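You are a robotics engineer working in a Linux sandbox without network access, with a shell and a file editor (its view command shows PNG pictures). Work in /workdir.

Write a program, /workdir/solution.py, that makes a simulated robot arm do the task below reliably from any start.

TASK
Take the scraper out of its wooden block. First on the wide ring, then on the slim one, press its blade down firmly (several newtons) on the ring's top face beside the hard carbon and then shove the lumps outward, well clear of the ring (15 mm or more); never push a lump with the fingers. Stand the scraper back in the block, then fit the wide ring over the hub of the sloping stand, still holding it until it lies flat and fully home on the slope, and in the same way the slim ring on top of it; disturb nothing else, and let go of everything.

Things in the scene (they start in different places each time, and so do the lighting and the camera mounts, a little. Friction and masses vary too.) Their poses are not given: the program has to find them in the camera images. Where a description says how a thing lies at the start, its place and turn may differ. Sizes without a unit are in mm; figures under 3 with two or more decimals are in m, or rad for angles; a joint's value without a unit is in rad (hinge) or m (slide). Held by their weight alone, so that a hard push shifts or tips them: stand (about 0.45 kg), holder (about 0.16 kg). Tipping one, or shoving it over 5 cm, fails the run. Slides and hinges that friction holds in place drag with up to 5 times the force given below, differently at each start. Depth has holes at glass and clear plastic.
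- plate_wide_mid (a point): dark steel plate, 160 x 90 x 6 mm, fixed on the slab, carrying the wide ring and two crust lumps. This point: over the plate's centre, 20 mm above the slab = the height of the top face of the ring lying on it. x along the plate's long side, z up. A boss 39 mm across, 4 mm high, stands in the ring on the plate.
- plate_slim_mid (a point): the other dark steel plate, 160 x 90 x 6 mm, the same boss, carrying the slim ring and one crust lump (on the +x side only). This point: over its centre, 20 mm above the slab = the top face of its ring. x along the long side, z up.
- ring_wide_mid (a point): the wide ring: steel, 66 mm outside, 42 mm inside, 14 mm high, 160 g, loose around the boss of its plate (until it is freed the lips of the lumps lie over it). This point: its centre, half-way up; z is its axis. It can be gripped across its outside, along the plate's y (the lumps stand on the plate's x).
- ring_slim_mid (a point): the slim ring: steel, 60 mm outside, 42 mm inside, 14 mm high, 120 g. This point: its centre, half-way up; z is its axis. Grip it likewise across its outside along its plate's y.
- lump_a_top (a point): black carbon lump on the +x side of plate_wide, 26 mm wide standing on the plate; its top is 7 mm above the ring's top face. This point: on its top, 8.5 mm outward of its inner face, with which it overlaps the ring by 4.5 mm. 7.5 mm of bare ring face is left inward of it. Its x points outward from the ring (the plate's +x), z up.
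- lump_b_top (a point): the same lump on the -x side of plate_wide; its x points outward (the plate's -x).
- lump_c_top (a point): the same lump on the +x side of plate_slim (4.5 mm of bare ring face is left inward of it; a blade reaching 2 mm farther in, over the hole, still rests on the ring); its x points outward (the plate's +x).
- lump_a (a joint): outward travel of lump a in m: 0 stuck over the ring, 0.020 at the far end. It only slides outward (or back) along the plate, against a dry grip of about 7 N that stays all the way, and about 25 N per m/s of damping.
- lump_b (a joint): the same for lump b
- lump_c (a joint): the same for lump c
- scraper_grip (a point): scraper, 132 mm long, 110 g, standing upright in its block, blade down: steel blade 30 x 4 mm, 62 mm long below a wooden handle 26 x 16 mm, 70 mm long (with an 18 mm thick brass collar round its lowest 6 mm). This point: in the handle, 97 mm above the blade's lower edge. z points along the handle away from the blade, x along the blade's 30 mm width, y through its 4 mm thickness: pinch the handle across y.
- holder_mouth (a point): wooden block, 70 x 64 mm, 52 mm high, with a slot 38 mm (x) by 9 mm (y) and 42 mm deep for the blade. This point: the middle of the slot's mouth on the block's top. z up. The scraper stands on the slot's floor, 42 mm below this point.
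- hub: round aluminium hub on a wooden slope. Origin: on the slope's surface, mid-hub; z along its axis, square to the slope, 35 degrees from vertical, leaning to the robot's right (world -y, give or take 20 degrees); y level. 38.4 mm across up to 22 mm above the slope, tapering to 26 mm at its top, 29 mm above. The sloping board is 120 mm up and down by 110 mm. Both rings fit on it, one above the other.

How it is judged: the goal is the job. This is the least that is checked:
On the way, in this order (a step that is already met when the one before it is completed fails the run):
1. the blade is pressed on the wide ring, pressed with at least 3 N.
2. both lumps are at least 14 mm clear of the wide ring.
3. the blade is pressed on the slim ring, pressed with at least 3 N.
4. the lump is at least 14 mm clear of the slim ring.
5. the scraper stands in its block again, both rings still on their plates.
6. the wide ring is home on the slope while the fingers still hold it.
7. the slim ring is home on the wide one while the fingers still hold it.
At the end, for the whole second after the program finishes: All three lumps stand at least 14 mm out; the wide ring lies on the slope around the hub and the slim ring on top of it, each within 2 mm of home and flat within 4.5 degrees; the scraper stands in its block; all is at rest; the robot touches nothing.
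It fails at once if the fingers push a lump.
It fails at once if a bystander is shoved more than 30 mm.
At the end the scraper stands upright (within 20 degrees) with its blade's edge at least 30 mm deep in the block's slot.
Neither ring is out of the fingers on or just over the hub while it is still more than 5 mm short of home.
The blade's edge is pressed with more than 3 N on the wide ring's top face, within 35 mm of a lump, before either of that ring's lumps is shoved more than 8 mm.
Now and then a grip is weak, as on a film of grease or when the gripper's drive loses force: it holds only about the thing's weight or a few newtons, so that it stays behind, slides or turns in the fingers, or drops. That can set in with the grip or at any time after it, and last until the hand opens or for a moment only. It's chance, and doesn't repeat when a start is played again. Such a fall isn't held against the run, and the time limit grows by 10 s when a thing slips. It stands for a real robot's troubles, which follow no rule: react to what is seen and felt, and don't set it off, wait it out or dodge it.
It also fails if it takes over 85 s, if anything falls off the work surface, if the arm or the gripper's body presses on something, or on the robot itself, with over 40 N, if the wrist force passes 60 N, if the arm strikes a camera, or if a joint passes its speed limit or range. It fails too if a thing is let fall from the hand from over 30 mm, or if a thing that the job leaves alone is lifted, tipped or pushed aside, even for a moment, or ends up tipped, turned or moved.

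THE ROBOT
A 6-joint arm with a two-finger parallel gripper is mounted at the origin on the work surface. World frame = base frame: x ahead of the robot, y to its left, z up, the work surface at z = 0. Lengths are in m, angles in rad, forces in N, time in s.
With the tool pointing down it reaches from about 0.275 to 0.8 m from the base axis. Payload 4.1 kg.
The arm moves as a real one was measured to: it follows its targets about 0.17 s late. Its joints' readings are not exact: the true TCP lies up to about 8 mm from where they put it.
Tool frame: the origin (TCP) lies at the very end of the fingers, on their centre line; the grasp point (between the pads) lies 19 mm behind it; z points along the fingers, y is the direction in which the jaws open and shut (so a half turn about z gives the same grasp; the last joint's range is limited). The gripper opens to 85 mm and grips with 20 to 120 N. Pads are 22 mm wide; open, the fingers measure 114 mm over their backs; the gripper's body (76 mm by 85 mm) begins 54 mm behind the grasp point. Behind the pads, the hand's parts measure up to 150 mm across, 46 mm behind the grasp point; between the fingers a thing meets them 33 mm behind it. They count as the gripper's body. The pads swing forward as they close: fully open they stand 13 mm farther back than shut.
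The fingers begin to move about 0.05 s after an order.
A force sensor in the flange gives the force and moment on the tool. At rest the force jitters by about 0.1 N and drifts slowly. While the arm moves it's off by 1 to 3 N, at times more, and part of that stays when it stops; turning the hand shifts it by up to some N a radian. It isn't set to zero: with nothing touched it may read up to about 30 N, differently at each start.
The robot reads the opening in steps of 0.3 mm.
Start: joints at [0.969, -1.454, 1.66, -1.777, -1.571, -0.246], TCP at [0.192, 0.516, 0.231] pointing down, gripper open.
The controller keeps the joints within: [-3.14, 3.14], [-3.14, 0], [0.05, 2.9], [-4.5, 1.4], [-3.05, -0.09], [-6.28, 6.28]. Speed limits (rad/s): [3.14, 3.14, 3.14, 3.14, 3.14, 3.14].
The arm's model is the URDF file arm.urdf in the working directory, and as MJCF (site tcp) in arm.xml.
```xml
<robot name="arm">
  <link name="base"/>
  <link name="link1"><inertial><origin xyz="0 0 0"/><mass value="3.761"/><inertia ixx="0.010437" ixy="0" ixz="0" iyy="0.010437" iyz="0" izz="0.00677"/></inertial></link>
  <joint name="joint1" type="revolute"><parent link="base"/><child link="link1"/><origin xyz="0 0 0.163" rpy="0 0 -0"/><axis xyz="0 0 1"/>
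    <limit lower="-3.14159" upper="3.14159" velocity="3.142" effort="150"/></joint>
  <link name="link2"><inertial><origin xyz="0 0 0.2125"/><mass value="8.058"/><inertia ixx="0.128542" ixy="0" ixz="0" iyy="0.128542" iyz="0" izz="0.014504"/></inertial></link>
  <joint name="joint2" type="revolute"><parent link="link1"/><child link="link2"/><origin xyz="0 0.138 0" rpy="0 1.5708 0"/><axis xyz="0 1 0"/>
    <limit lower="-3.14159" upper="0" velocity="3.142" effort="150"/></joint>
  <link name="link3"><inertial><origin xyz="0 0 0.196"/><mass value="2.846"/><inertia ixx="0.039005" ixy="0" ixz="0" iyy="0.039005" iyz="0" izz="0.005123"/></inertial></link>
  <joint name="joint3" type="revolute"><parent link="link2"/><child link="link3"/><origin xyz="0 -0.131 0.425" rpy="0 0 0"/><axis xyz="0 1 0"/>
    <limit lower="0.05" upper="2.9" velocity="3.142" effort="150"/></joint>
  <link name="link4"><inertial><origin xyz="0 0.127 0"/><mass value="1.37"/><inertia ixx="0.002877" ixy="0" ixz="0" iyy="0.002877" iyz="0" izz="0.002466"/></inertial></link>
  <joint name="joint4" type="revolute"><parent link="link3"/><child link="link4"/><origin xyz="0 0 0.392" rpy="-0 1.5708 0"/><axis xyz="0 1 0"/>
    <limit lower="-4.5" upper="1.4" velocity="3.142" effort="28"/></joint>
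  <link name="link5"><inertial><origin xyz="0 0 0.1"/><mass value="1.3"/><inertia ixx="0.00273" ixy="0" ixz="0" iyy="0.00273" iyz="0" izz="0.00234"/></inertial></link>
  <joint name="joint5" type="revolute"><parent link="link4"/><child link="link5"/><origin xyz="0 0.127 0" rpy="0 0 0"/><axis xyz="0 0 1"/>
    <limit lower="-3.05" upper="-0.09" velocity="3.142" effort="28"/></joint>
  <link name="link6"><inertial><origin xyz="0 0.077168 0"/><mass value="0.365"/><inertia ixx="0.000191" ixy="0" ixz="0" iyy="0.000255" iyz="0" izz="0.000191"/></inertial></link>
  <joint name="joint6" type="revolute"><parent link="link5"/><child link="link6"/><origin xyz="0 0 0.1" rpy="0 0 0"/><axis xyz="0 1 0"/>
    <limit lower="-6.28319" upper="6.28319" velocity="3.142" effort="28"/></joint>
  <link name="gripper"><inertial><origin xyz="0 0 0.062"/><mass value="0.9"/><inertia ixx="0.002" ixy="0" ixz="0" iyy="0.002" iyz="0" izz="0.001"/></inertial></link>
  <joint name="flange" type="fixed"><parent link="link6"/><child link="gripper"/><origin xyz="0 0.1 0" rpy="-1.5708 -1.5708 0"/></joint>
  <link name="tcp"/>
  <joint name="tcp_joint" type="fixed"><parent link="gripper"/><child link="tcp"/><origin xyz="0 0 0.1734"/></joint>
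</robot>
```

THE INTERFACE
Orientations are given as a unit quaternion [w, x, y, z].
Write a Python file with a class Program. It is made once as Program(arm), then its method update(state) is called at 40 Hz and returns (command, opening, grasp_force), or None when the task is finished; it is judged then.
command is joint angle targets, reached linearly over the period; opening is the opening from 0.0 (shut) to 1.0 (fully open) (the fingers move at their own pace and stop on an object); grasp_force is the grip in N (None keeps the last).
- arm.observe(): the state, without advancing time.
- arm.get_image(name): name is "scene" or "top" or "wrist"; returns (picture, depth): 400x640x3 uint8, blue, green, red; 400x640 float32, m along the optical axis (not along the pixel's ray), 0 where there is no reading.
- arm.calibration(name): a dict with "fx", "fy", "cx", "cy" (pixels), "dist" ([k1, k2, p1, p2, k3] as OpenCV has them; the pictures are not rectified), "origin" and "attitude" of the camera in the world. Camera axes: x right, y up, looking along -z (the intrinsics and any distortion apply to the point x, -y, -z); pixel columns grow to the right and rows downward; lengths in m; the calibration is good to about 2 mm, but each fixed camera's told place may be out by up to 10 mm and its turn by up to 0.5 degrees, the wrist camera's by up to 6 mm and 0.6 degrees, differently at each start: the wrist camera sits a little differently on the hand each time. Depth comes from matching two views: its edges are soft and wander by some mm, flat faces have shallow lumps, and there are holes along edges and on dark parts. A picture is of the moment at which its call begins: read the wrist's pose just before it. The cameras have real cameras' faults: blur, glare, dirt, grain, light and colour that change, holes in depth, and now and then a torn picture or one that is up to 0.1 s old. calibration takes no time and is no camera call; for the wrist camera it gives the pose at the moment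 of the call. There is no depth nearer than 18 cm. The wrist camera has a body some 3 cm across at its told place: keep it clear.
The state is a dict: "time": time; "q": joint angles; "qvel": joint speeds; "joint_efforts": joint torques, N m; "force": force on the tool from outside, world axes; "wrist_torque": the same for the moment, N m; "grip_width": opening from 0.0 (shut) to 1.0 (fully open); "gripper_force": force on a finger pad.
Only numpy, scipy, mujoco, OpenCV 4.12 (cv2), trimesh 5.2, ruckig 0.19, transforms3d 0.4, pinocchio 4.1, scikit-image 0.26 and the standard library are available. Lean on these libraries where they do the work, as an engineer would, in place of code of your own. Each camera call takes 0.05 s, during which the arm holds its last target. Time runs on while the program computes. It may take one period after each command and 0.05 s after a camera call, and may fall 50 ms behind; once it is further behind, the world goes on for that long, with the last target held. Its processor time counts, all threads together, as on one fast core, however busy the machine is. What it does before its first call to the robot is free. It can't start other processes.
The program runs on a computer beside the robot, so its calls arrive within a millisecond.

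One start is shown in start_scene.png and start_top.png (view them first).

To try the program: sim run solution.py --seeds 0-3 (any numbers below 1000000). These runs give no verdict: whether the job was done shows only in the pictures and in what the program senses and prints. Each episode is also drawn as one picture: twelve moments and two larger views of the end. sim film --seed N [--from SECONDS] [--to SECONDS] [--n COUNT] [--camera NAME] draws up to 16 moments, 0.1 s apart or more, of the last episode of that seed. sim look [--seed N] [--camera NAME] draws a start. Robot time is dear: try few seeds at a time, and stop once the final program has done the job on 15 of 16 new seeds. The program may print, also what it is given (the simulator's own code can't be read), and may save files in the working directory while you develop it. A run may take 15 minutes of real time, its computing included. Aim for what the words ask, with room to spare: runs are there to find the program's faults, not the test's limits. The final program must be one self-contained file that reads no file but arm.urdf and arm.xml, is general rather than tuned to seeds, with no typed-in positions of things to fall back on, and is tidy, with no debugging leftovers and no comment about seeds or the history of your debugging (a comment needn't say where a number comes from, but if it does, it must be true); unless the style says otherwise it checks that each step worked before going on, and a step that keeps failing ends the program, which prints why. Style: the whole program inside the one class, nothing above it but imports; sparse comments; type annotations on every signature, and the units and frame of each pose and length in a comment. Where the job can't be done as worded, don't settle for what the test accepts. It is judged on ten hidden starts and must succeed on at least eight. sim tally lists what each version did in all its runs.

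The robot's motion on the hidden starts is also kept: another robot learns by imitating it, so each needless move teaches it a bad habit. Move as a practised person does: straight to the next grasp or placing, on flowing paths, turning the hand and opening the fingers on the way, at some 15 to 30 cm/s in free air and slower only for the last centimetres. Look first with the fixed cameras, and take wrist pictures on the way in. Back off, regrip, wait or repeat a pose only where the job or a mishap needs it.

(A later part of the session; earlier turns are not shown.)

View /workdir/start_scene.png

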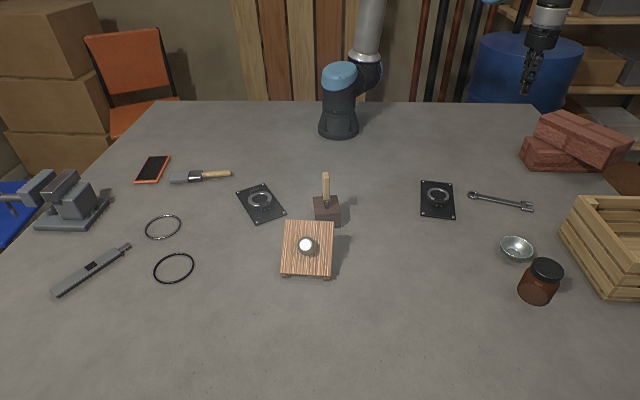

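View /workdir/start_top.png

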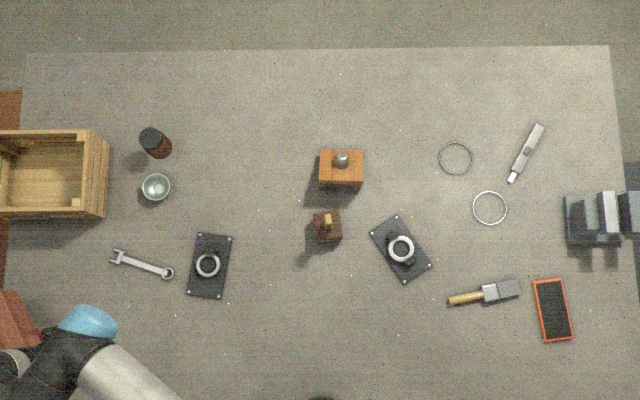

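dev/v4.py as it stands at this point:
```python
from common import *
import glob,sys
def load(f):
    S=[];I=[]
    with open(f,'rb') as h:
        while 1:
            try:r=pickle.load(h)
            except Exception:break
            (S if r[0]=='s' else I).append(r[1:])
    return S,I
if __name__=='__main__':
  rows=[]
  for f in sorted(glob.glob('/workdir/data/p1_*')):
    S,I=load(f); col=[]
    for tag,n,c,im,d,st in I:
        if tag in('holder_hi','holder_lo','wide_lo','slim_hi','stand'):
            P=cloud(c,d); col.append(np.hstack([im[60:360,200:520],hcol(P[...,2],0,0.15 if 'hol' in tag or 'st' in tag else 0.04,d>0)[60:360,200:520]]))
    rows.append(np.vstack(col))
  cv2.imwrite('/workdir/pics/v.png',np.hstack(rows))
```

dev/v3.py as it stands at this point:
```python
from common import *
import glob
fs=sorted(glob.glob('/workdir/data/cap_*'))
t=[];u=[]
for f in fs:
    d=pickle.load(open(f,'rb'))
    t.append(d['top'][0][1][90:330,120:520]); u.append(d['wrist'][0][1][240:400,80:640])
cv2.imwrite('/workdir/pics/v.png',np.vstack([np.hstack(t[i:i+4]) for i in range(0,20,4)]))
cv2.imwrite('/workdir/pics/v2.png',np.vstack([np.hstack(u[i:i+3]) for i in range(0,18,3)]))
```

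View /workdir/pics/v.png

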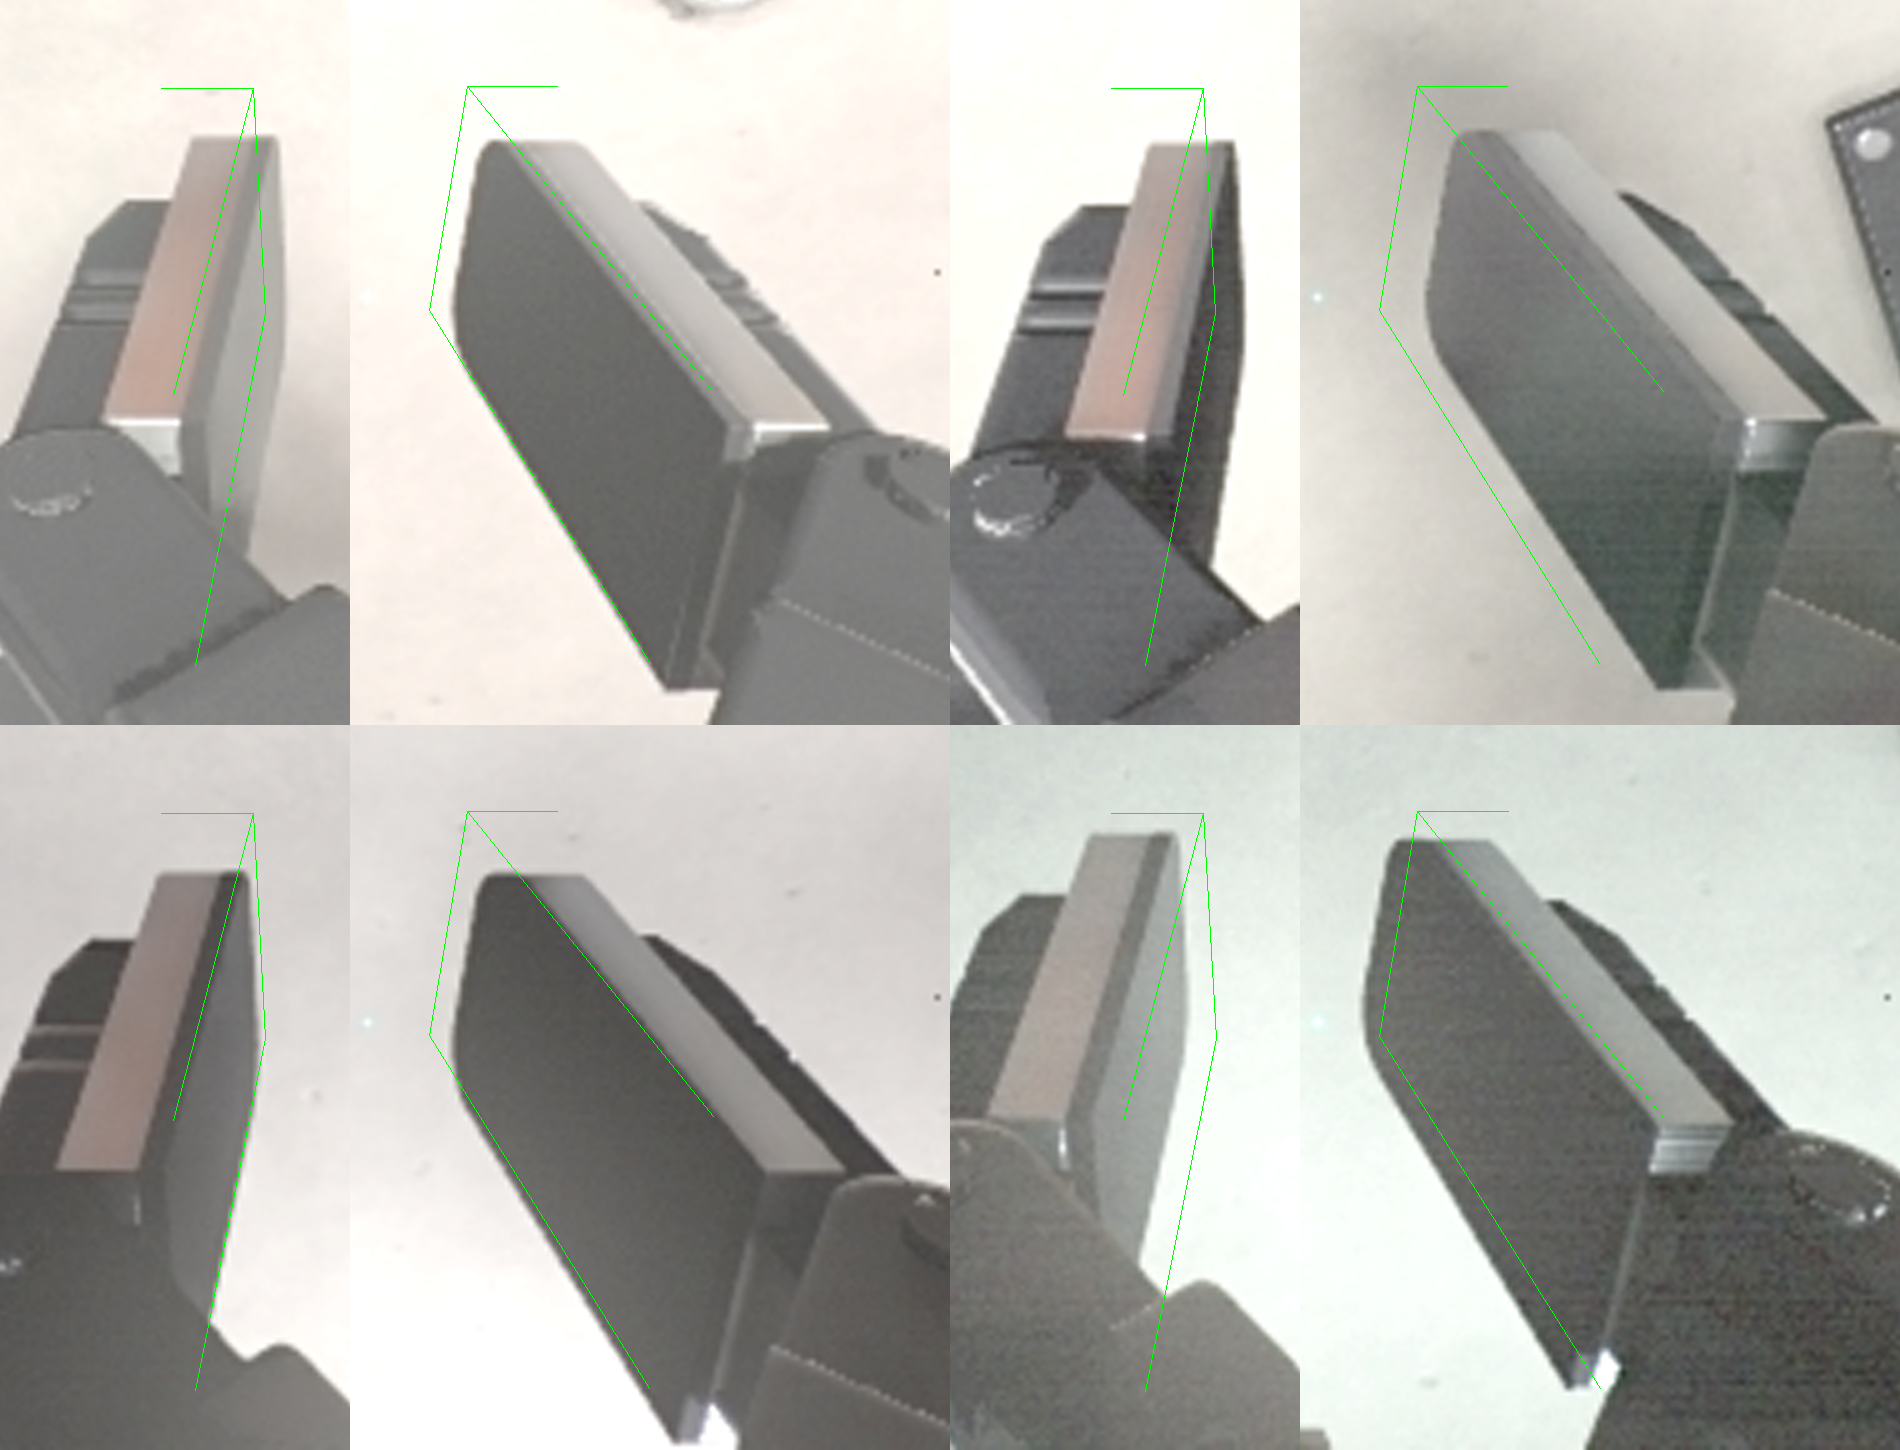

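```bash
cd /workdir/dev; python3 -c "import matplotlib; print(matplotlib.__version__)"; cat > plot.py <<'E'
import numpy as np, cv2
COL=[(0,0,220),(0,150,0),(220,0,0),(0,150,200),(180,0,180),(120,120,0)]
def plot(t,panels,fn,W=1800,H=260):
    out=[]
    for name,Y in panels:
        Y=np.asarray(Y,float).reshape(len(t),-1); im=np.full((H,W,3),255,np.uint8); lo,hi=Y.min(),Y.max()+1e-9
        X=((t-t[0])/(t[-1]-t[0])*(W-70)+60)
        for v in np.linspace(lo,hi,6):
            y=int(H-20-(v-lo)/(hi-lo)*(H-40)); cv2.line(im,(60,y),(W,y),(225,225,225)); cv2.putText(im,'%.4g'%v,(0,y),0,0.4,(0,0,0))
        st=1 if t[-1]-t[0]>8 else 0.25
        for v in np.arange(np.ceil(t[0]),t[-1],st):
            x=int(np.interp(v,t,X)); cv2.line(im,(x,0),(x,H-15),(225,225,225)); cv2.putText(im,'%g'%v,(x-8,H-4),0,0.35,(0,0,0))
        for k in range(Y.shape[1]):
            cv2.polylines(im,[np.c_[X,H-20-(Y[:,k]-lo)/(hi-lo)*(H-40)].astype(np.int32)],False,COL[k%6],1,cv2.LINE_AA)
        cv2.putText(im,name,(70,14),0,0.5,(0,0,0)); out.append(im)
    cv2.imwrite(fn,np.vstack(out))
E
cat > d1.py <<'E'
from v4 import *
from plot import plot
S,I=load(sorted(glob.glob('/workdir/data/p1_*'))[0])
t=np.array([s[0]['time'] for s in S]); F=np.array([s[0]['force'] for s in S]); M=np.array([s[0]['wrist_torque'] for s in S])
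P=np.array([fk(s[0]['q'])[0] for s in S]); C=np.array([fk(s[1])[0] for s in S])
for lag in(0.1,0.125,0.15,0.175,0.2,0.225): print(lag,np.abs(np.array([np.interp(t-lag,t,C[:,k]) for k in range(3)]).T-P).mean())
E=np.array([np.interp(t-0.175,t,C[:,k]) for k in range(3)]).T-P
plot(t,[('F',F-F[0]),('M',M-M[0]),('z',np.c_[P[:,2],C[:,2]]),('err',E*1000),('cmd-p',((C-P)*1000).clip(-2,2))],'/workdir/pics/v.png')
E
python3 d1.py
```

View /workdir/pics/v.png

```text
0.1 0.004176645710622532
0.125 0.002893850499529529
0.15 0.001622639340731594
0.175 0.000568832513587294
0.2 0.0011185467952148558
0.225 0.002317018716655288
Traceback (most recent call last):
  File "<string>", line 1, in <module>
    import matplotlib; print(matplotlib.__version__)
    ^^^^^^^^^^^^^^^^^
ModuleNotFoundError: No module named 'matplotlib'
```

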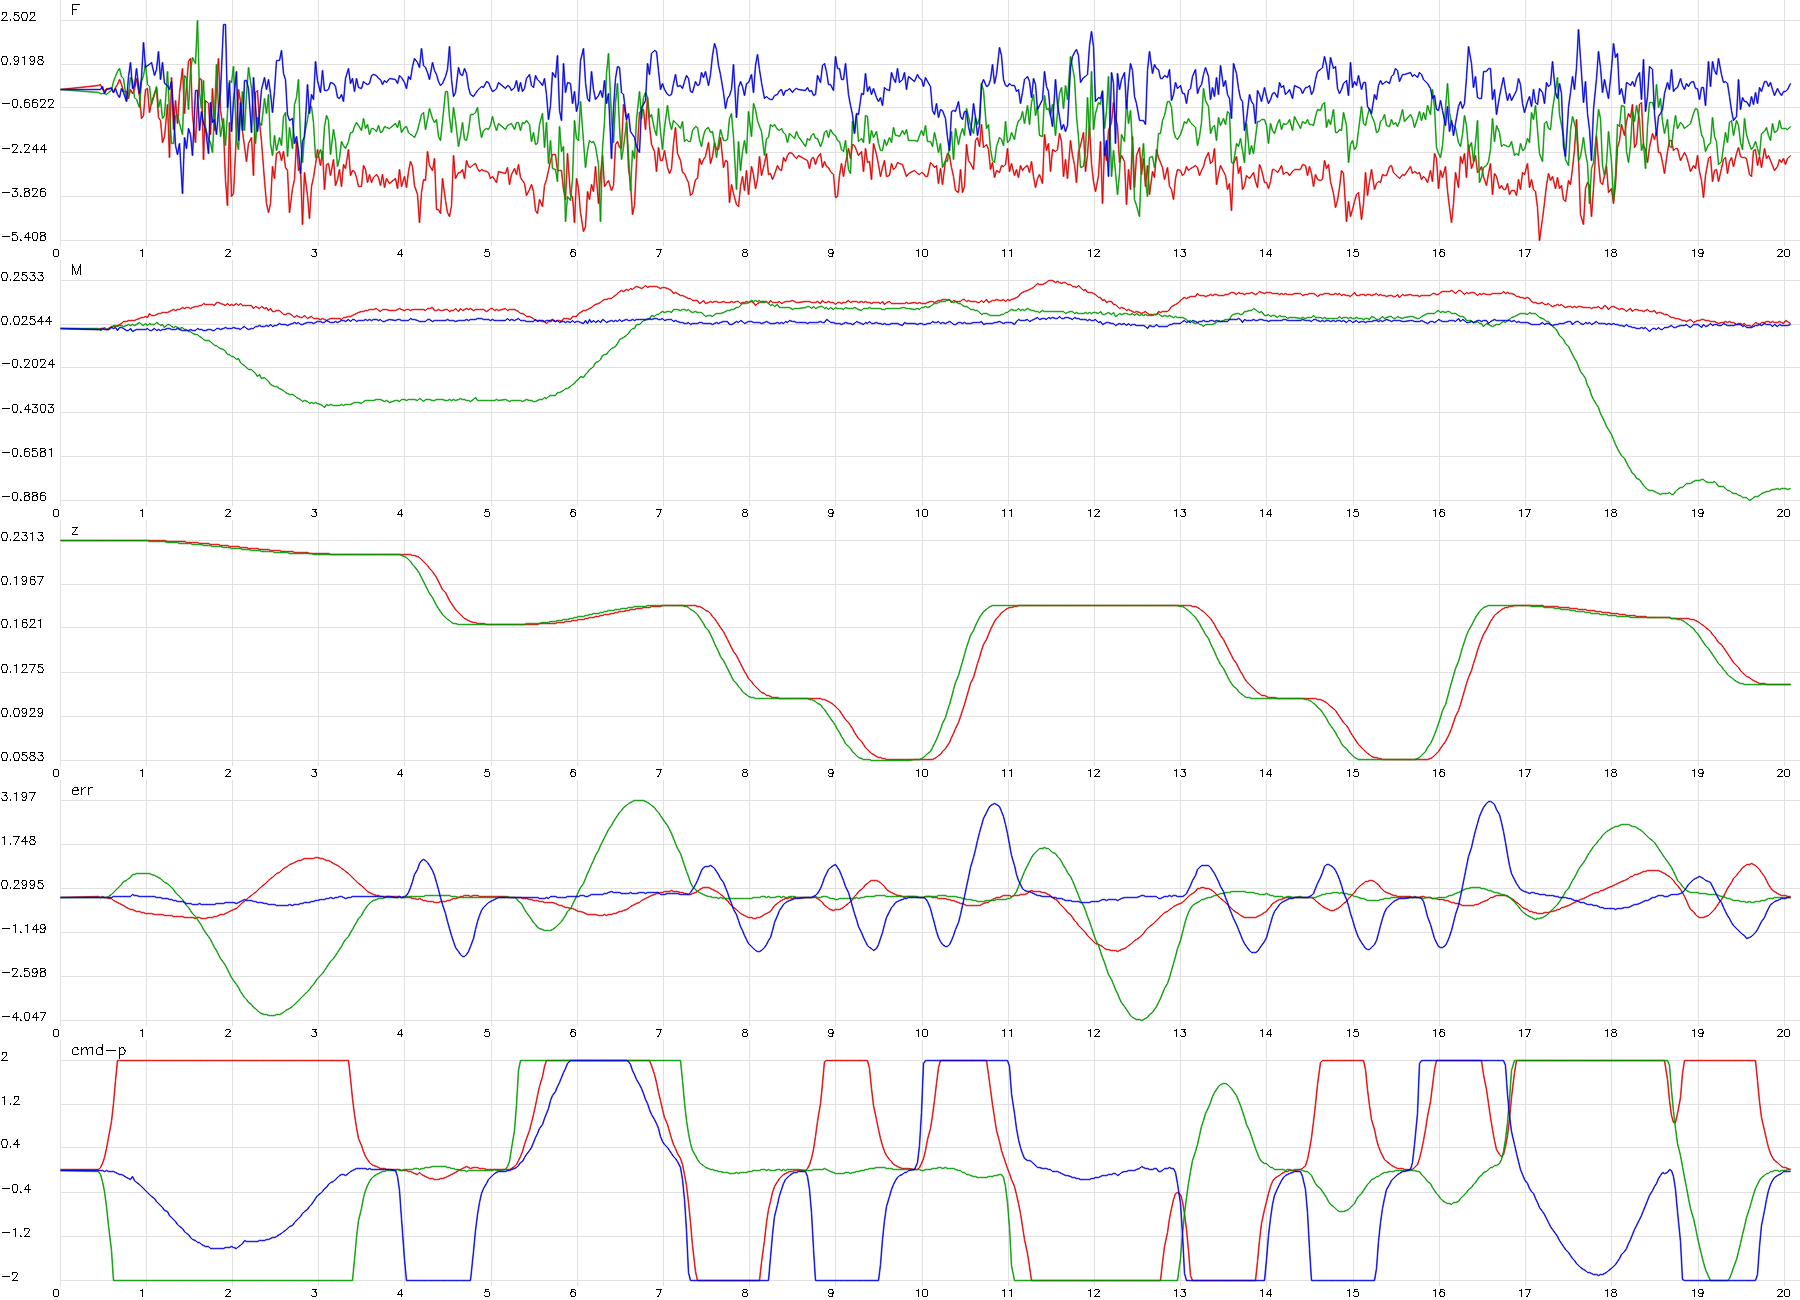

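```bash
cd /workdir; cat > dev/core.py <<'E'
from collections.abc import Callable, Generator, Sequence
from types import SimpleNamespace
from typing import Any

import cv2
import mujoco
import numpy as np
from scipy.spatial.transform import Rotation


class Program:
    """Scrapes two rings free, puts the scraper back and stacks the rings on the hub.

    Lengths are in m, angles in rad, forces in N, times in s. A pose is a 4x4 matrix in the world frame
    unless its comment names another. The job is a generator that yields once per control period.
    """

    Steps = Generator[None, None, Any]
    DT = 0.025
    UP = np.array([0.0, 0.0, 1.0])

    # Sizes, m. A plate's and the holder's frame lie on the slab, a ring's in its top face.
    RADIUS = {"wide": 0.033, "slim": 0.030}
    BORE, RING_HEIGHT, RING_TOP = 0.021, 0.014, 0.020
    LIP, LUMP_TRAVEL = 0.0045, 0.020
    HOLDER_TOP, SLOT_FLOOR, SCRAPER_LENGTH = 0.052, 0.010, 0.132
    HUB_HEIGHT, SLOPE = 0.029, np.radians(35)
    STROKE = 0.085

    # ---------------------------------------------------------------- geometry

    @staticmethod
    def pose(xyz: Sequence[float] = (0, 0, 0), turn: Sequence[float] = (0, 0, 0)) -> np.ndarray:
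        """Pose from a shift (m) and a rotation vector (rad)."""
        out = np.eye(4)
        out[:3, :3], out[:3, 3] = cv2.Rodrigues(np.array(turn, float))[0], xyz
        return out

    @staticmethod
    def apply(pose: np.ndarray, points: np.ndarray) -> np.ndarray:
        return points @ pose[:3, :3].T + pose[:3, 3]

    @staticmethod
    def shifted(pose: np.ndarray, shift: np.ndarray) -> np.ndarray:
        """The pose moved by a world vector, m."""
        out = pose.copy()
        out[:3, 3] += shift
        return out

    def turn_between(self, a: np.ndarray, b: np.ndarray) -> np.ndarray:
        """Pure rotation that takes unit vector a to unit vector b."""
        axis = np.cross(a, b)
        return self.pose(turn=axis / max(np.linalg.norm(axis), 1e-9) * np.arccos(np.clip(a @ b, -1, 1)))

    @staticmethod
    def fit_plane(points: np.ndarray, tolerances: Sequence[float]) -> tuple[np.ndarray, float, int]:
        """Robust plane z = a x + b y + c: its unit normal, its distance from the origin (m), inlier count."""
        design = np.c_[points[:, :2], np.ones(len(points))]
        error = points[:, 2] - np.median(points[:, 2])
        for tolerance in tolerances:
            keep = abs(error) < tolerance
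            a, b, c = fit = np.linalg.lstsq(design[keep], points[keep, 2], rcond=None)[0]
            error = points[:, 2] - design @ fit
        scale = np.linalg.norm([a, b, 1])
        return np.array([-a, -b, 1]) / scale, c / scale, int(keep.sum())

    @staticmethod
    def polyline(corners: Sequence[Sequence[float]], step: float = 0.002) -> np.ndarray:
        """Outline as short segments (n, 2, 3), m; the inside lies to their left, seen from the camera."""
        parts = []
        for a, b in zip(np.array(corners[:-1], float), np.array(corners[1:], float)):
            chain = np.linspace(a, b, max(2, round(np.linalg.norm(b - a) / step) + 1))
            parts.append(np.stack([chain[:-1], chain[1:]], 1))
        return np.concatenate(parts)

    def rectangle(self, x: float, y: float, z: float, step: float = 0.002) -> np.ndarray:
        return self.polyline([(x, y, z), (-x, y, z), (-x, -y, z), (x, -y, z), (x, y, z)], step)

    @staticmethod
    def circle(radius: float, z: float, hole: bool = False) -> np.ndarray:
        angle = np.linspace(0, -2 * np.pi if hole else 2 * np.pi, 65)
        chain = np.c_[radius * np.cos(angle), radius * np.sin(angle), np.full(65, z)]
        return np.stack([chain[:-1], chain[1:]], 1)

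    # ---------------------------------------------------------------- pictures

    def look(self, name: str) -> SimpleNamespace:
        """Takes a picture. view.camera is the camera's pose (OpenCV axes), view.hand the TCP's at that moment."""
        hand = self.forward(self.arm.observe()["q"])
        told = self.arm.calibration(name)
        picture, depth = self.arm.get_image(name)
        camera = self.pose(told["origin"])
        camera[:3, :3] = Rotation.from_quat(told["attitude"], scalar_first=True).as_matrix() * [1, -1, -1]
        if name == "wrist":
            camera[:3, 3] += hand[:3, :3] @ self.mount_error
        matrix = np.array([[told["fx"], 0, told["cx"]], [0, told["fy"], told["cy"]], [0, 0, 1]])
        dist = np.array(told["dist"], float)
        if name not in self.rays:
            pixels = np.indices(depth.shape, np.float32)[::-1].reshape(2, -1).T
            flat = cv2.undistortPoints(pixels[:, None].copy(), matrix, dist).reshape(*depth.shape, 2)
            self.rays[name] = np.dstack([flat, np.ones_like(depth)])
        view = SimpleNamespace(name=name, picture=picture, valid=depth > 0, cloud=self.rays[name] * depth[..., None],
                               camera=camera, hand=hand, matrix=matrix, dist=dist)
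        self.level(view)
        return view

    def level(self, view: SimpleNamespace) -> None:
        """Turns the view about the TCP until the slab is level in it; view.slab is the slab's height there, m."""
        points = self.points(view, np.eye(4), 6)
        points = points[(abs(points[:, 2]) < 0.03) & (np.linalg.norm(points[:, :2], axis=1) < 0.9)]
        view.slab = 0.0
        if len(points) < 300:
            return
        low = points[points[:, 2] <= np.percentile(points[:, 2], 90)]
        normal, distance, _ = self.fit_plane(low if view.name == "wrist" else points,
                                             (0.005, 0.003, 0.002, 0.002) if view.name == "wrist" else (0.02, 0.008, 0.005))
        pivot = view.hand[:3, 3] if view.name == "wrist" else np.median(points, axis=0)
        turn = self.pose(pivot) @ self.turn_between(normal, self.UP) @ self.pose(-pivot)
        view.camera, view.hand = turn @ view.camera, turn @ view.hand
        view.slab = pivot[2] - (normal @ pivot - distance)
        view.tilt = normal

    def points(self, view: SimpleNamespace, frame: np.ndarray, stride: int = 1) -> np.ndarray:
        """The view's measured points in the given frame, m."""
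        cloud = view.cloud[::stride, ::stride][view.valid[::stride, ::stride]]
        return self.apply((np.linalg.inv(frame) @ view.camera).astype(np.float32), cloud)

    def project(self, view: SimpleNamespace, frame: np.ndarray, points: np.ndarray) -> np.ndarray:
        local = self.apply(np.linalg.inv(view.camera) @ frame, points.reshape(-1, 3))
        pixels = cv2.projectPoints(local, np.zeros(3), np.zeros(3), view.matrix, view.dist)[0]
        return pixels.reshape(*points.shape[:-1], 2)

    def terraces(self, view: SimpleNamespace, frame: np.ndarray, bands: Sequence[tuple[float, float]]) -> np.ndarray:
        """Image that rises by 1 across each band of height (m) over the frame; holes are filled from the left."""
        row = (np.linalg.inv(frame) @ view.camera)[2].astype(np.float32)
        height = view.cloud @ row[:3] + row[3]
        source = np.maximum.accumulate(np.where(view.valid, np.arange(height.shape[1]), 0), axis=1)
        height = cv2.medianBlur(np.take_along_axis(height, source, 1), 3)
        return sum(np.clip((height - low) / (high - low), 0, 1) for low, high in bands)

    @staticmethod
    def brightness(view: SimpleNamespace) -> np.ndarray:
        return 2 * np.log(cv2.cvtColor(view.picture, cv2.COLOR_BGR2GRAY).astype(np.float32) + 12)

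    def fit_outline(self, view: SimpleNamespace, image: np.ndarray, outline: np.ndarray, frame: np.ndarray,
                    spans: Sequence[float], signed: bool = True) -> tuple[np.ndarray, float]:
        """Moves the frame until its outline lies on the image's falling edges.

        spans: how far to search along and about the frame's axes (m, rad; 0 = fixed).
        Returns the pose and the share of the outline that found an edge.
        """
        free = np.flatnonzero(spans)
        spans = np.array(spans, float)[free]

        def moved(base: np.ndarray, step: np.ndarray) -> np.ndarray:
            full = np.zeros(6)
            full[free] = step
            return base @ self.pose(full[:3], full[3:])

        def linearise(base: np.ndarray) -> tuple[np.ndarray, np.ndarray, np.ndarray]:
            ends = self.project(view, base, outline)
            middle, along = ends.mean(1), ends[:, 1] - ends[:, 0]
            outward = np.c_[-along[:, 1], along[:, 0]] / np.linalg.norm(along, axis=1, keepdims=True)
            slopes = [(self.project(view, moved(base, step), outline).mean(1) - middle) / 1e-4
                      for step in np.eye(len(free)) * 1e-4]
            return middle, outward, np.stack(slopes, -1)

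        def gradients(blur: float) -> np.ndarray:
            smooth = cv2.GaussianBlur(image, (0, 0), blur)
            return np.dstack([cv2.Sobel(smooth, -1, 1, 0), cv2.Sobel(smooth, -1, 0, 1)]) * (blur * 2.5 / 8)

        def strength(field: np.ndarray, pixels: np.ndarray, outward: np.ndarray) -> np.ndarray:
            fall = -(cv2.remap(field, pixels.astype(np.float32), None, cv2.INTER_LINEAR) * outward[:, None]).sum(-1)
            return fall if signed else abs(fall)

        middle, outward, slopes = linearise(frame)
        counts = np.ceil(spans * np.linalg.norm(slopes, axis=1).mean(0) / 3).astype(int)
        grid = np.stack(np.meshgrid(*[np.linspace(-s, s, 2 * n + 1) for s, n in zip(spans, counts)]), -1)
        grid = grid.reshape(-1, len(free))
        few = slice(None, None, max(1, len(middle) // 70))
        pixels = middle[few, None] + (slopes[few] @ grid.T).transpose(0, 2, 1)
        score = np.tanh(strength(gradients(2.0), pixels, outward[few].astype(np.float32))).sum(0)
        frame = moved(frame, grid[score.argmax()])

        field = gradients(1.0)
        for reach in (4.0, 2.5, 2.0):
            middle, outward, slopes = linearise(frame)
            offsets = np.arange(-reach, reach + 0.1, 0.25)
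            profile = strength(field, middle[:, None] + offsets[:, None] * outward[:, None], outward)
            peak = profile.argmax(1)
            found = (profile.max(1) > 0.15) & (peak > 0) & (peak < len(offsets) - 1)
            design = np.einsum("ni,nik->nk", outward, slopes)
            error = offsets[peak]
            for _ in range(4):
                weight = found / (1 + (error / (0.4 * reach)) ** 2)
                step = np.linalg.solve(design.T * weight @ design + np.diag(spans ** -2), design.T * weight @ offsets[peak])
                error = offsets[peak] - design @ step
            frame = moved(frame, step)
        return frame, float(np.mean(found & (abs(error) < 1.5)))

    # ---------------------------------------------------------------- finding things

    def measure_mount(self, view: SimpleNamespace) -> tuple[np.ndarray, float]:
        """Where the wrist camera really sits (m off its told place, TCP frame), from the open pads' outline."""
        tip, parts = -0.0132, []
        for side in (-1, 1):
            inner, outer = side * 0.0425, side * 0.050
            for a, b in (((0.0106, outer - side * 0.001, tip - 0.0004), (0.0106, inner + side * 0.001, tip - 0.0004)),
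                         ((0.008, inner, tip), (-0.008, inner, tip)),
                         ((-0.011, inner, tip - 0.003), (-0.011, inner, tip - 0.023)),
                         ((0.011, outer, tip - 0.009), (0.011, outer, tip - 0.002))):
                parts.append(self.polyline([a, b] if side > 0 else [b, a], 0.0007 if a[1] != b[1] else 0.0015))
        hand, share = self.fit_outline(view, -self.brightness(view), np.concatenate(parts), view.hand,
                                       (0.009, 0.009, 0.008, 0, 0, 0))
        return self.mount_error - (np.linalg.inv(view.hand) @ hand)[:3, 3], share

    def measure_holder(self, view: SimpleNamespace, guess: np.ndarray) -> tuple[np.ndarray, float]:
        guess = self.shifted(guess, self.UP * (view.slab - guess[2, 3]))
        image = self.terraces(view, guess, [(self.HOLDER_TOP - 0.005, self.HOLDER_TOP - 0.002)])
        return self.fit_outline(view, image, self.rectangle(0.035, 0.032, self.HOLDER_TOP), guess,
                                (0.025, 0.025, 0, 0, 0, 0.25))

    def measure_plate(self, view: SimpleNamespace, guess: np.ndarray, name: str) -> tuple[np.ndarray, float]:
        guess = self.shifted(guess, self.UP * (view.slab - guess[2, 3]))
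        image = self.terraces(view, guess, [(0.0015, 0.0045), (0.015, 0.018)])
        outline = np.concatenate([self.rectangle(0.080, 0.045, 0.006, 0.003), self.ring_outline(name, self.RING_TOP)[::2]])
        return self.fit_outline(view, image, outline, guess, (0.025, 0.025, 0, 0, 0, 0.25))

    def ring_outline(self, name: str, z: float = 0.0) -> np.ndarray:
        return np.concatenate([self.circle(self.RADIUS[name], z), self.circle(self.BORE, z, hole=True)])

    def measure_ring(self, view: SimpleNamespace, guess: np.ndarray, name: str, span: float) -> tuple[np.ndarray, float]:
        image = self.terraces(view, guess, [(-0.005, -0.002)])
        return self.fit_outline(view, image, self.ring_outline(name), guess, (span, span, 0, 0, 0, 0))

    def slope_frame(self, point: np.ndarray, normal: np.ndarray) -> np.ndarray:
        """Frame at a world point with z along the normal, y level and x down the slope."""
        yaw = np.arctan2(normal[1], normal[0])
        return self.pose(point, (0, 0, yaw)) @ self.pose(turn=(0, np.arccos(normal[2]), 0))

    def measure_slope(self, view: SimpleNamespace, guess: np.ndarray) -> np.ndarray | None:
        for tolerances in ((0.02, 0.008, 0.004, 0.003), (0.003, 0.002)):
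            points = self.points(view, guess, 2 if view.name == "wrist" else 1)
            points = points[(abs(points[:, :2]) < 0.05).all(1) & (np.hypot(*points[:, :2].T) > 0.036) & (abs(points[:, 2]) < 0.035)]
            if len(points) < 100:
                return None
            normal, distance, _ = self.fit_plane(points, tolerances)
            guess = self.slope_frame(self.apply(guess, normal * distance), guess[:3, :3] @ normal)
        return guess

    def measure_hub(self, view: SimpleNamespace, guess: np.ndarray) -> tuple[np.ndarray, float]:
        slope = self.measure_slope(view, guess)
        if slope is None:
            return guess, 0.0
        image = self.terraces(view, slope, [(0.0225, 0.0265)])
        return self.fit_outline(view, image, self.circle(0.017, 0.0245), slope, (0.025, 0.025, 0, 0, 0, 0))

    def forward(self, q: np.ndarray) -> np.ndarray:
        self.data.qpos[:] = q
        mujoco.mj_kinematics(self.model, self.data)
        out = np.eye(4)
        out[:3, :3], out[:3, 3] = self.data.site("tcp").xmat.reshape(3, 3), self.data.site("tcp").xpos
        return out
E
cat > dev/off.py <<'E'
import numpy as np, cv2, pickle, glob, time, mujoco, sys
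from v4 import load
np.set_printoptions(precision=2,suppress=True,linewidth=220)
class Fake:
    def set(s,c,im,d,st): s.c,s.im,s.d,s.st=c,im,d,st
    def observe(s): return s.st
    def calibration(s,n): return s.c
    def get_image(s,n): return s.im,s.d
def make(P):
    p=P.__new__(P); p.arm=Fake(); p.model=mujoco.MjModel.from_xml_path('/workdir/arm.xml'); p.data=mujoco.MjData(p.model); p.rays={}; p.mount_error=np.zeros(3); return p
def view(p,n,c,im,d,st): p.arm.set(c,im,d,st); return p.look(n)
def yaw(T): return np.degrees(np.arctan2(T[1,0],T[0,0]))
E
cat > dev/t1.py <<'E'
from off import *
from core import Program
p=make(Program); A=[]
for f in sorted(glob.glob('/workdir/data/cap_*')):
    d=pickle.load(open(f,'rb')); r=[]
    for k in range(2):
        v=view(p,'wrist',*d['wrist'][k],d['state']); t=time.time(); e,s=p.measure_mount(v); r+=[*(e*1000),s]
    print(np.array(r),round(time.time()-t,3),round(v.slab*1000,1)); A.append(r+[v.slab*1000-e[2]*1000])
print(np.mean(A,0),np.std(A,0))
G={0:[(.464,-.036,10),(.476,.256,0),(.488,-.16,30),(.676,-.004,-20)],1:[(.476,.068,40),(.456,-.112,40),(.544,.372,-20),(.68,-.12,10)],2:[(.548,-.068,-20),(.58,.264,0),(.524,-.196,-10),(.684,.024,-10)]}
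for f in sorted(glob.glob('/workdir/data/p1_*')):
    S,I=load(f); g=G[{'61672':0,'61045':1,'07665':2}.get(f[-9:-4],0 if '182' in f else 1)]; p.mount_error=np.zeros(3); print(f)
    g=[p.pose((x,y,0),(0,0,np.radians(a))) for x,y,a in g]
    for tag,n,c,im,d,st in I[1:]:
        t=time.time(); v=view(p,n,c,im,d,st); t1=time.time()-t; e,s=p.measure_mount(v)
        if tag=='start': p.mount_error=e
        print('%10s'%tag,e*1000,round(s,2),'slab',round(v.slab*1000,1),v.tilt[:2]*1000,end=' '); t=time.time()
        if 'holder' in tag: T,s=p.measure_holder(v,g[0])
        elif tag[:4] in('wide','slim'): T,s=p.measure_plate(v,g[1+(tag[0]=='s')],tag[:4])
        elif tag=='stand': T,s=p.measure_hub(v,p.shifted(g[3],p.UP*0.058)@p.pose(turn=(0,p.SLOPE,0)))
        else: print(); continue
        print(T[:3,3]*1000,round(yaw(T),1),round(s,2),'t',round(t1,3),round(time.time()-t,3),end=' ')
        if tag[:4] in('wide','slim'):
            R,s=p.measure_ring(v,T@p.pose((0,0,0.02)),tag[:4],0.004); print((np.linalg.inv(T)@R)[:3,3]*1000,round(s,2),end=' ')
            R2,s=p.fit_outline(v,p.brightness(v),p.ring_outline(tag[:4]),R,(.002,.002,.003,0,0,0)); print((np.linalg.inv(T)@R2)[:3,3]*1000,round(s,2),end=' ')
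            Q=p.points(v,T); r=np.hypot(*Q[:,:2].T); print('ringz',np.median(Q[(r>.023)&(r<.028),2])*1000,end='')
        if tag=='stand':
            B,s=p.fit_outline(v,p.terraces(v,T,[(-.006,-.003)]),p.rectangle(.06,.055,0),T,(.01,.01,0,0,0,.1)); print(np.degrees(np.arccos(T[2,2])),(np.linalg.inv(T)@B)[:3,3]*1000,yaw(np.linalg.inv(T)@B),s,end='')
        print()
E
cd dev; OMP_NUM_THREADS=1 python3 t1.py
```

```text
[2.33 0.14 4.27 0.76 2.34 0.13 4.24 0.77] 0.011 9.1
[-1.6   4.52  4.44  0.78 -1.6   4.52  4.45  0.78] 0.011 10.0
[-4.57 -2.14 -2.01  0.74 -4.58 -2.14 -2.    0.74] 0.011 2.9
[ 3.74 -1.8   0.35  0.8   3.72 -1.79  0.41  0.81] 0.012 3.3
[-0.65 -3.24  1.94  0.7  -0.65 -3.23  1.91  0.7 ] 0.012 6.6
[1.57 3.18 2.03 0.76 1.57 3.18 2.02 0.76] 0.013 5.6
[-2.62 -0.41  4.15  0.73 -2.61 -0.38  4.2   0.73] 0.011 7.2
[ 2.83 -1.67  4.85  0.76  2.87 -1.68  4.83  0.76] 0.011 8.8
[ 3.02 -2.64  2.11  0.65  3.01 -2.65  2.11  0.65] 0.011 7.0
[-0.71 -1.08  2.94  0.61 -0.67 -1.07  2.94  0.62] 0.011 7.2
[ 2.07 -2.23  1.78  0.73  2.01 -2.2   1.82  0.73] 0.011 6.3
[0.7  1.25 2.3  0.81 0.73 1.26 2.26 0.82] 0.011 6.3
[-0.66 -3.85  3.73  0.76 -0.66 -3.85  3.73  0.76] 0.011 8.0
[-0.6  -2.69  4.89  0.76 -0.6  -2.71  4.87  0.76] 0.011 10.2
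[0.65 2.15 0.75 0.84 0.61 2.16 0.78 0.8 ] 0.011 6.0
[-4.7   0.24  4.51  0.85 -4.72  0.23  4.54  0.85] 0.011 9.9
[ 2.91  2.96 -1.77  0.76  2.91  2.96 -1.74  0.76] 0.011 1.8
[-0.66  0.7   2.32  0.76 -0.69  0.71  2.28  0.74] 0.011 7.0
[-1.33 -0.86 -4.12  0.66 -1.35 -0.87 -4.12  0.66] 0.011 0.3
[ 4.04 -2.48 -0.31  0.76  3.95 -2.42 -0.18  0.76] 0.011 3.9
[ 0.29 -0.5   1.96  0.75  0.28 -0.49  1.97  0.75  4.4 ] [2.49 2.28 2.45 0.06 2.48 2.28 2.44 0.06 0.73]
/workdir/data/p1_07665.pkl
     start [ 3.72 -1.8   0.36] 0.82 slab 3.3 [-9.1 -8.4] 
 holder_hi [ 3.51 -1.62  0.71] 0.76 slab 3.0 [-9.91  6.96] [538.09 -68.75   3.01] -19.1 0.84 t 0.003 0.034 
 holder_lo [ 3.52 -1.63  0.68] 0.76 slab 3.1 [-9.76  7.02] [539.06 -68.88   3.13] -18.7 0.87 t 0.003 0.04 
   wide_hi [ 3.81 -1.82  0.28] 0.93 slab 4.0 [-11.03   0.3 ] [573.93 263.22   3.98] -2.5 0.91 t 0.003 0.033 [ 0.13  0.09 20.  ] 0.84 [-0.25 -0.24 18.31] 0.86 ringz 20.25856
   wide_lo [ 3.8  -1.83  0.27] 0.88 slab 4.1 [-10.87   0.5 ] [574.62 263.34   4.1 ] -2.5 0.87 t 0.003 0.068 [ 0.2   0.13 20.  ] 0.82 [-0.19 -0.35 19.01] 0.82 ringz 20.196646
   slim_hi [ 3.7  -1.74  0.48] 0.91 slab 3.4 [-9.09 10.95] [ 518.11 -198.32    3.35] -9.2 0.93 t 0.003 0.029 [ 0.16  0.12 20.  ] 0.92 [ 0.15 -0.28 17.46] 0.8 ringz 20.278336
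   slim_lo [ 2.81 -1.73  0.38] 0.65 slab 3.4 [-8.96 10.62] [ 518.69 -198.52    3.43] -9.1 0.85 t 0.003 0.049 [ 0.27  0.26 20.  ] 0.84 [ 0.21 -0.33 18.17] 0.66 ringz 20.26327
     stand [ 1.98 -1.72 -0.38] 0.57 slab 4.1 [-11.35   4.05] [677.09  22.97  60.26] -5.3 0.92 t 0.003 0.015 34.9916007005673 [ 0.22 -0.12  0.  ] -0.07951469992282102 0.7695652173913043
/workdir/data/p1_15182.pkl
     start [ 2.97 -2.65  2.1 ] 0.65 slab 7.0 [  3.68 -10.71] 
 holder_hi [ 2.43 -2.74  2.38] 0.76 slab 4.3 [-7.6 -5.7] [459.4  -35.98   4.31] 5.9 0.69 t 0.003 0.027 
 holder_lo [ 2.43 -2.75  2.38] 0.76 slab 4.2 [-7.58 -5.57] [460.43 -36.1    4.17] 5.9 0.71 t 0.003 0.033 
   wide_hi [ 2.49 -2.75  2.35] 0.76 slab 4.9 [ -8.56 -11.57] [471.96 257.49   4.95] 6.0 0.82 t 0.003 0.031 [-0.21  0.08 20.  ] 0.8 [-0.76 -0.2  17.03] 0.82 ringz 20.120495
   wide_lo [ 2.4  -2.75  2.35] 0.76 slab 4.8 [ -8.43 -11.55] [472.17 257.27   4.81] 6.5 0.61 t 0.003 0.052 [ 0.79  0.28 20.  ] 0.68 [-0.2  -0.02 17.27] 0.62 ringz 20.143599
   slim_hi [ 2.47 -2.73  2.32] 0.72 slab 4.6 [-4.24  2.42] [ 485.02 -157.16    4.58] 24.7 0.84 t 0.003 0.032 [ 0.25  0.1  20.  ] 0.83 [-0.2  -0.34 16.16] 0.85 ringz 20.182915
   slim_lo [ 2.46 -2.86  2.27] 0.74 slab 4.4 [-4.34  2.05] [ 485.54 -157.31    4.42] 24.6 0.68 t 0.003 0.052 [ 0.65  0.16 20.  ] 0.68 [-0.27 -0.6  16.65] 0.76 ringz 20.194464
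     stand [ 3.   -2.67  2.27] 0.61 slab 5.0 [-13.23  -9.57] [673.73  -5.79  60.86] -17.1 0.92 t 0.003 0.015 34.99132342754877 [-0.36 -0.41 -0.  ] 0.2385865884969423 0.591304347826087
/workdir/data/p1_92729.pkl
     start [1.58 3.18 2.03] 0.76 slab 5.6 [-1.47 -7.74] 
 holder_hi [-0.1   2.73  5.  ] 0.69 slab 3.1 [-6.98 -0.32] [482.06  53.29   3.11] 37.5 0.77 t 0.003 0.031 
 holder_lo [1.65 3.19 2.07] 0.57 slab 3.0 [-6.76 -0.28] [482.96  53.49   3.03] 37.9 0.79 t 0.003 0.044 
   wide_hi [1.68 3.12 1.73] 0.76 slab 3.0 [-6.99  7.96] [ 468.19 -125.58    3.03] 39.3 0.83 t 0.003 0.034 [ 0.16  0.31 20.  ] 0.84 [-0.12 -0.18 17.94] 0.84 ringz 20.183681
   wide_lo [1.86 3.18 1.6 ] 0.69 slab 2.9 [-7.17  7.75] [ 468.59 -125.89    2.93] 39.4 0.69 t 0.003 0.062 [ 0.47  0.37 20.  ] 0.73 [ 0.03 -0.3  18.04] 0.75 ringz 20.197287
   slim_hi [1.64 3.19 1.92] 0.76 slab 4.7 [-7.26 -8.87] [556.83 360.53   4.67] -25.3 0.87 t 0.003 0.035 [ 0.38  0.17 20.  ] 0.8 [-0.25 -0.47 16.03] 0.86 ringz 20.239548
   slim_lo [1.67 3.11 1.87] 0.78 slab 4.6 [-7.21 -8.68] [557.4  360.47   4.63] -25.3 0.79 t 0.003 0.053 [ 0.37 -0.01 20.  ] 0.7 [-0.46 -0.34 15.58] 0.62 ringz 20.194359
     stand [1.67 3.16 1.79] 0.76 slab 4.4 [-7.39 -2.71] [ 688.53 -130.41   60.32] 10.1 0.88 t 0.003 0.017 34.9386689959859 [-0.57 -0.27 -0.  ] 0.012658938056271662 0.6608695652173913
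```

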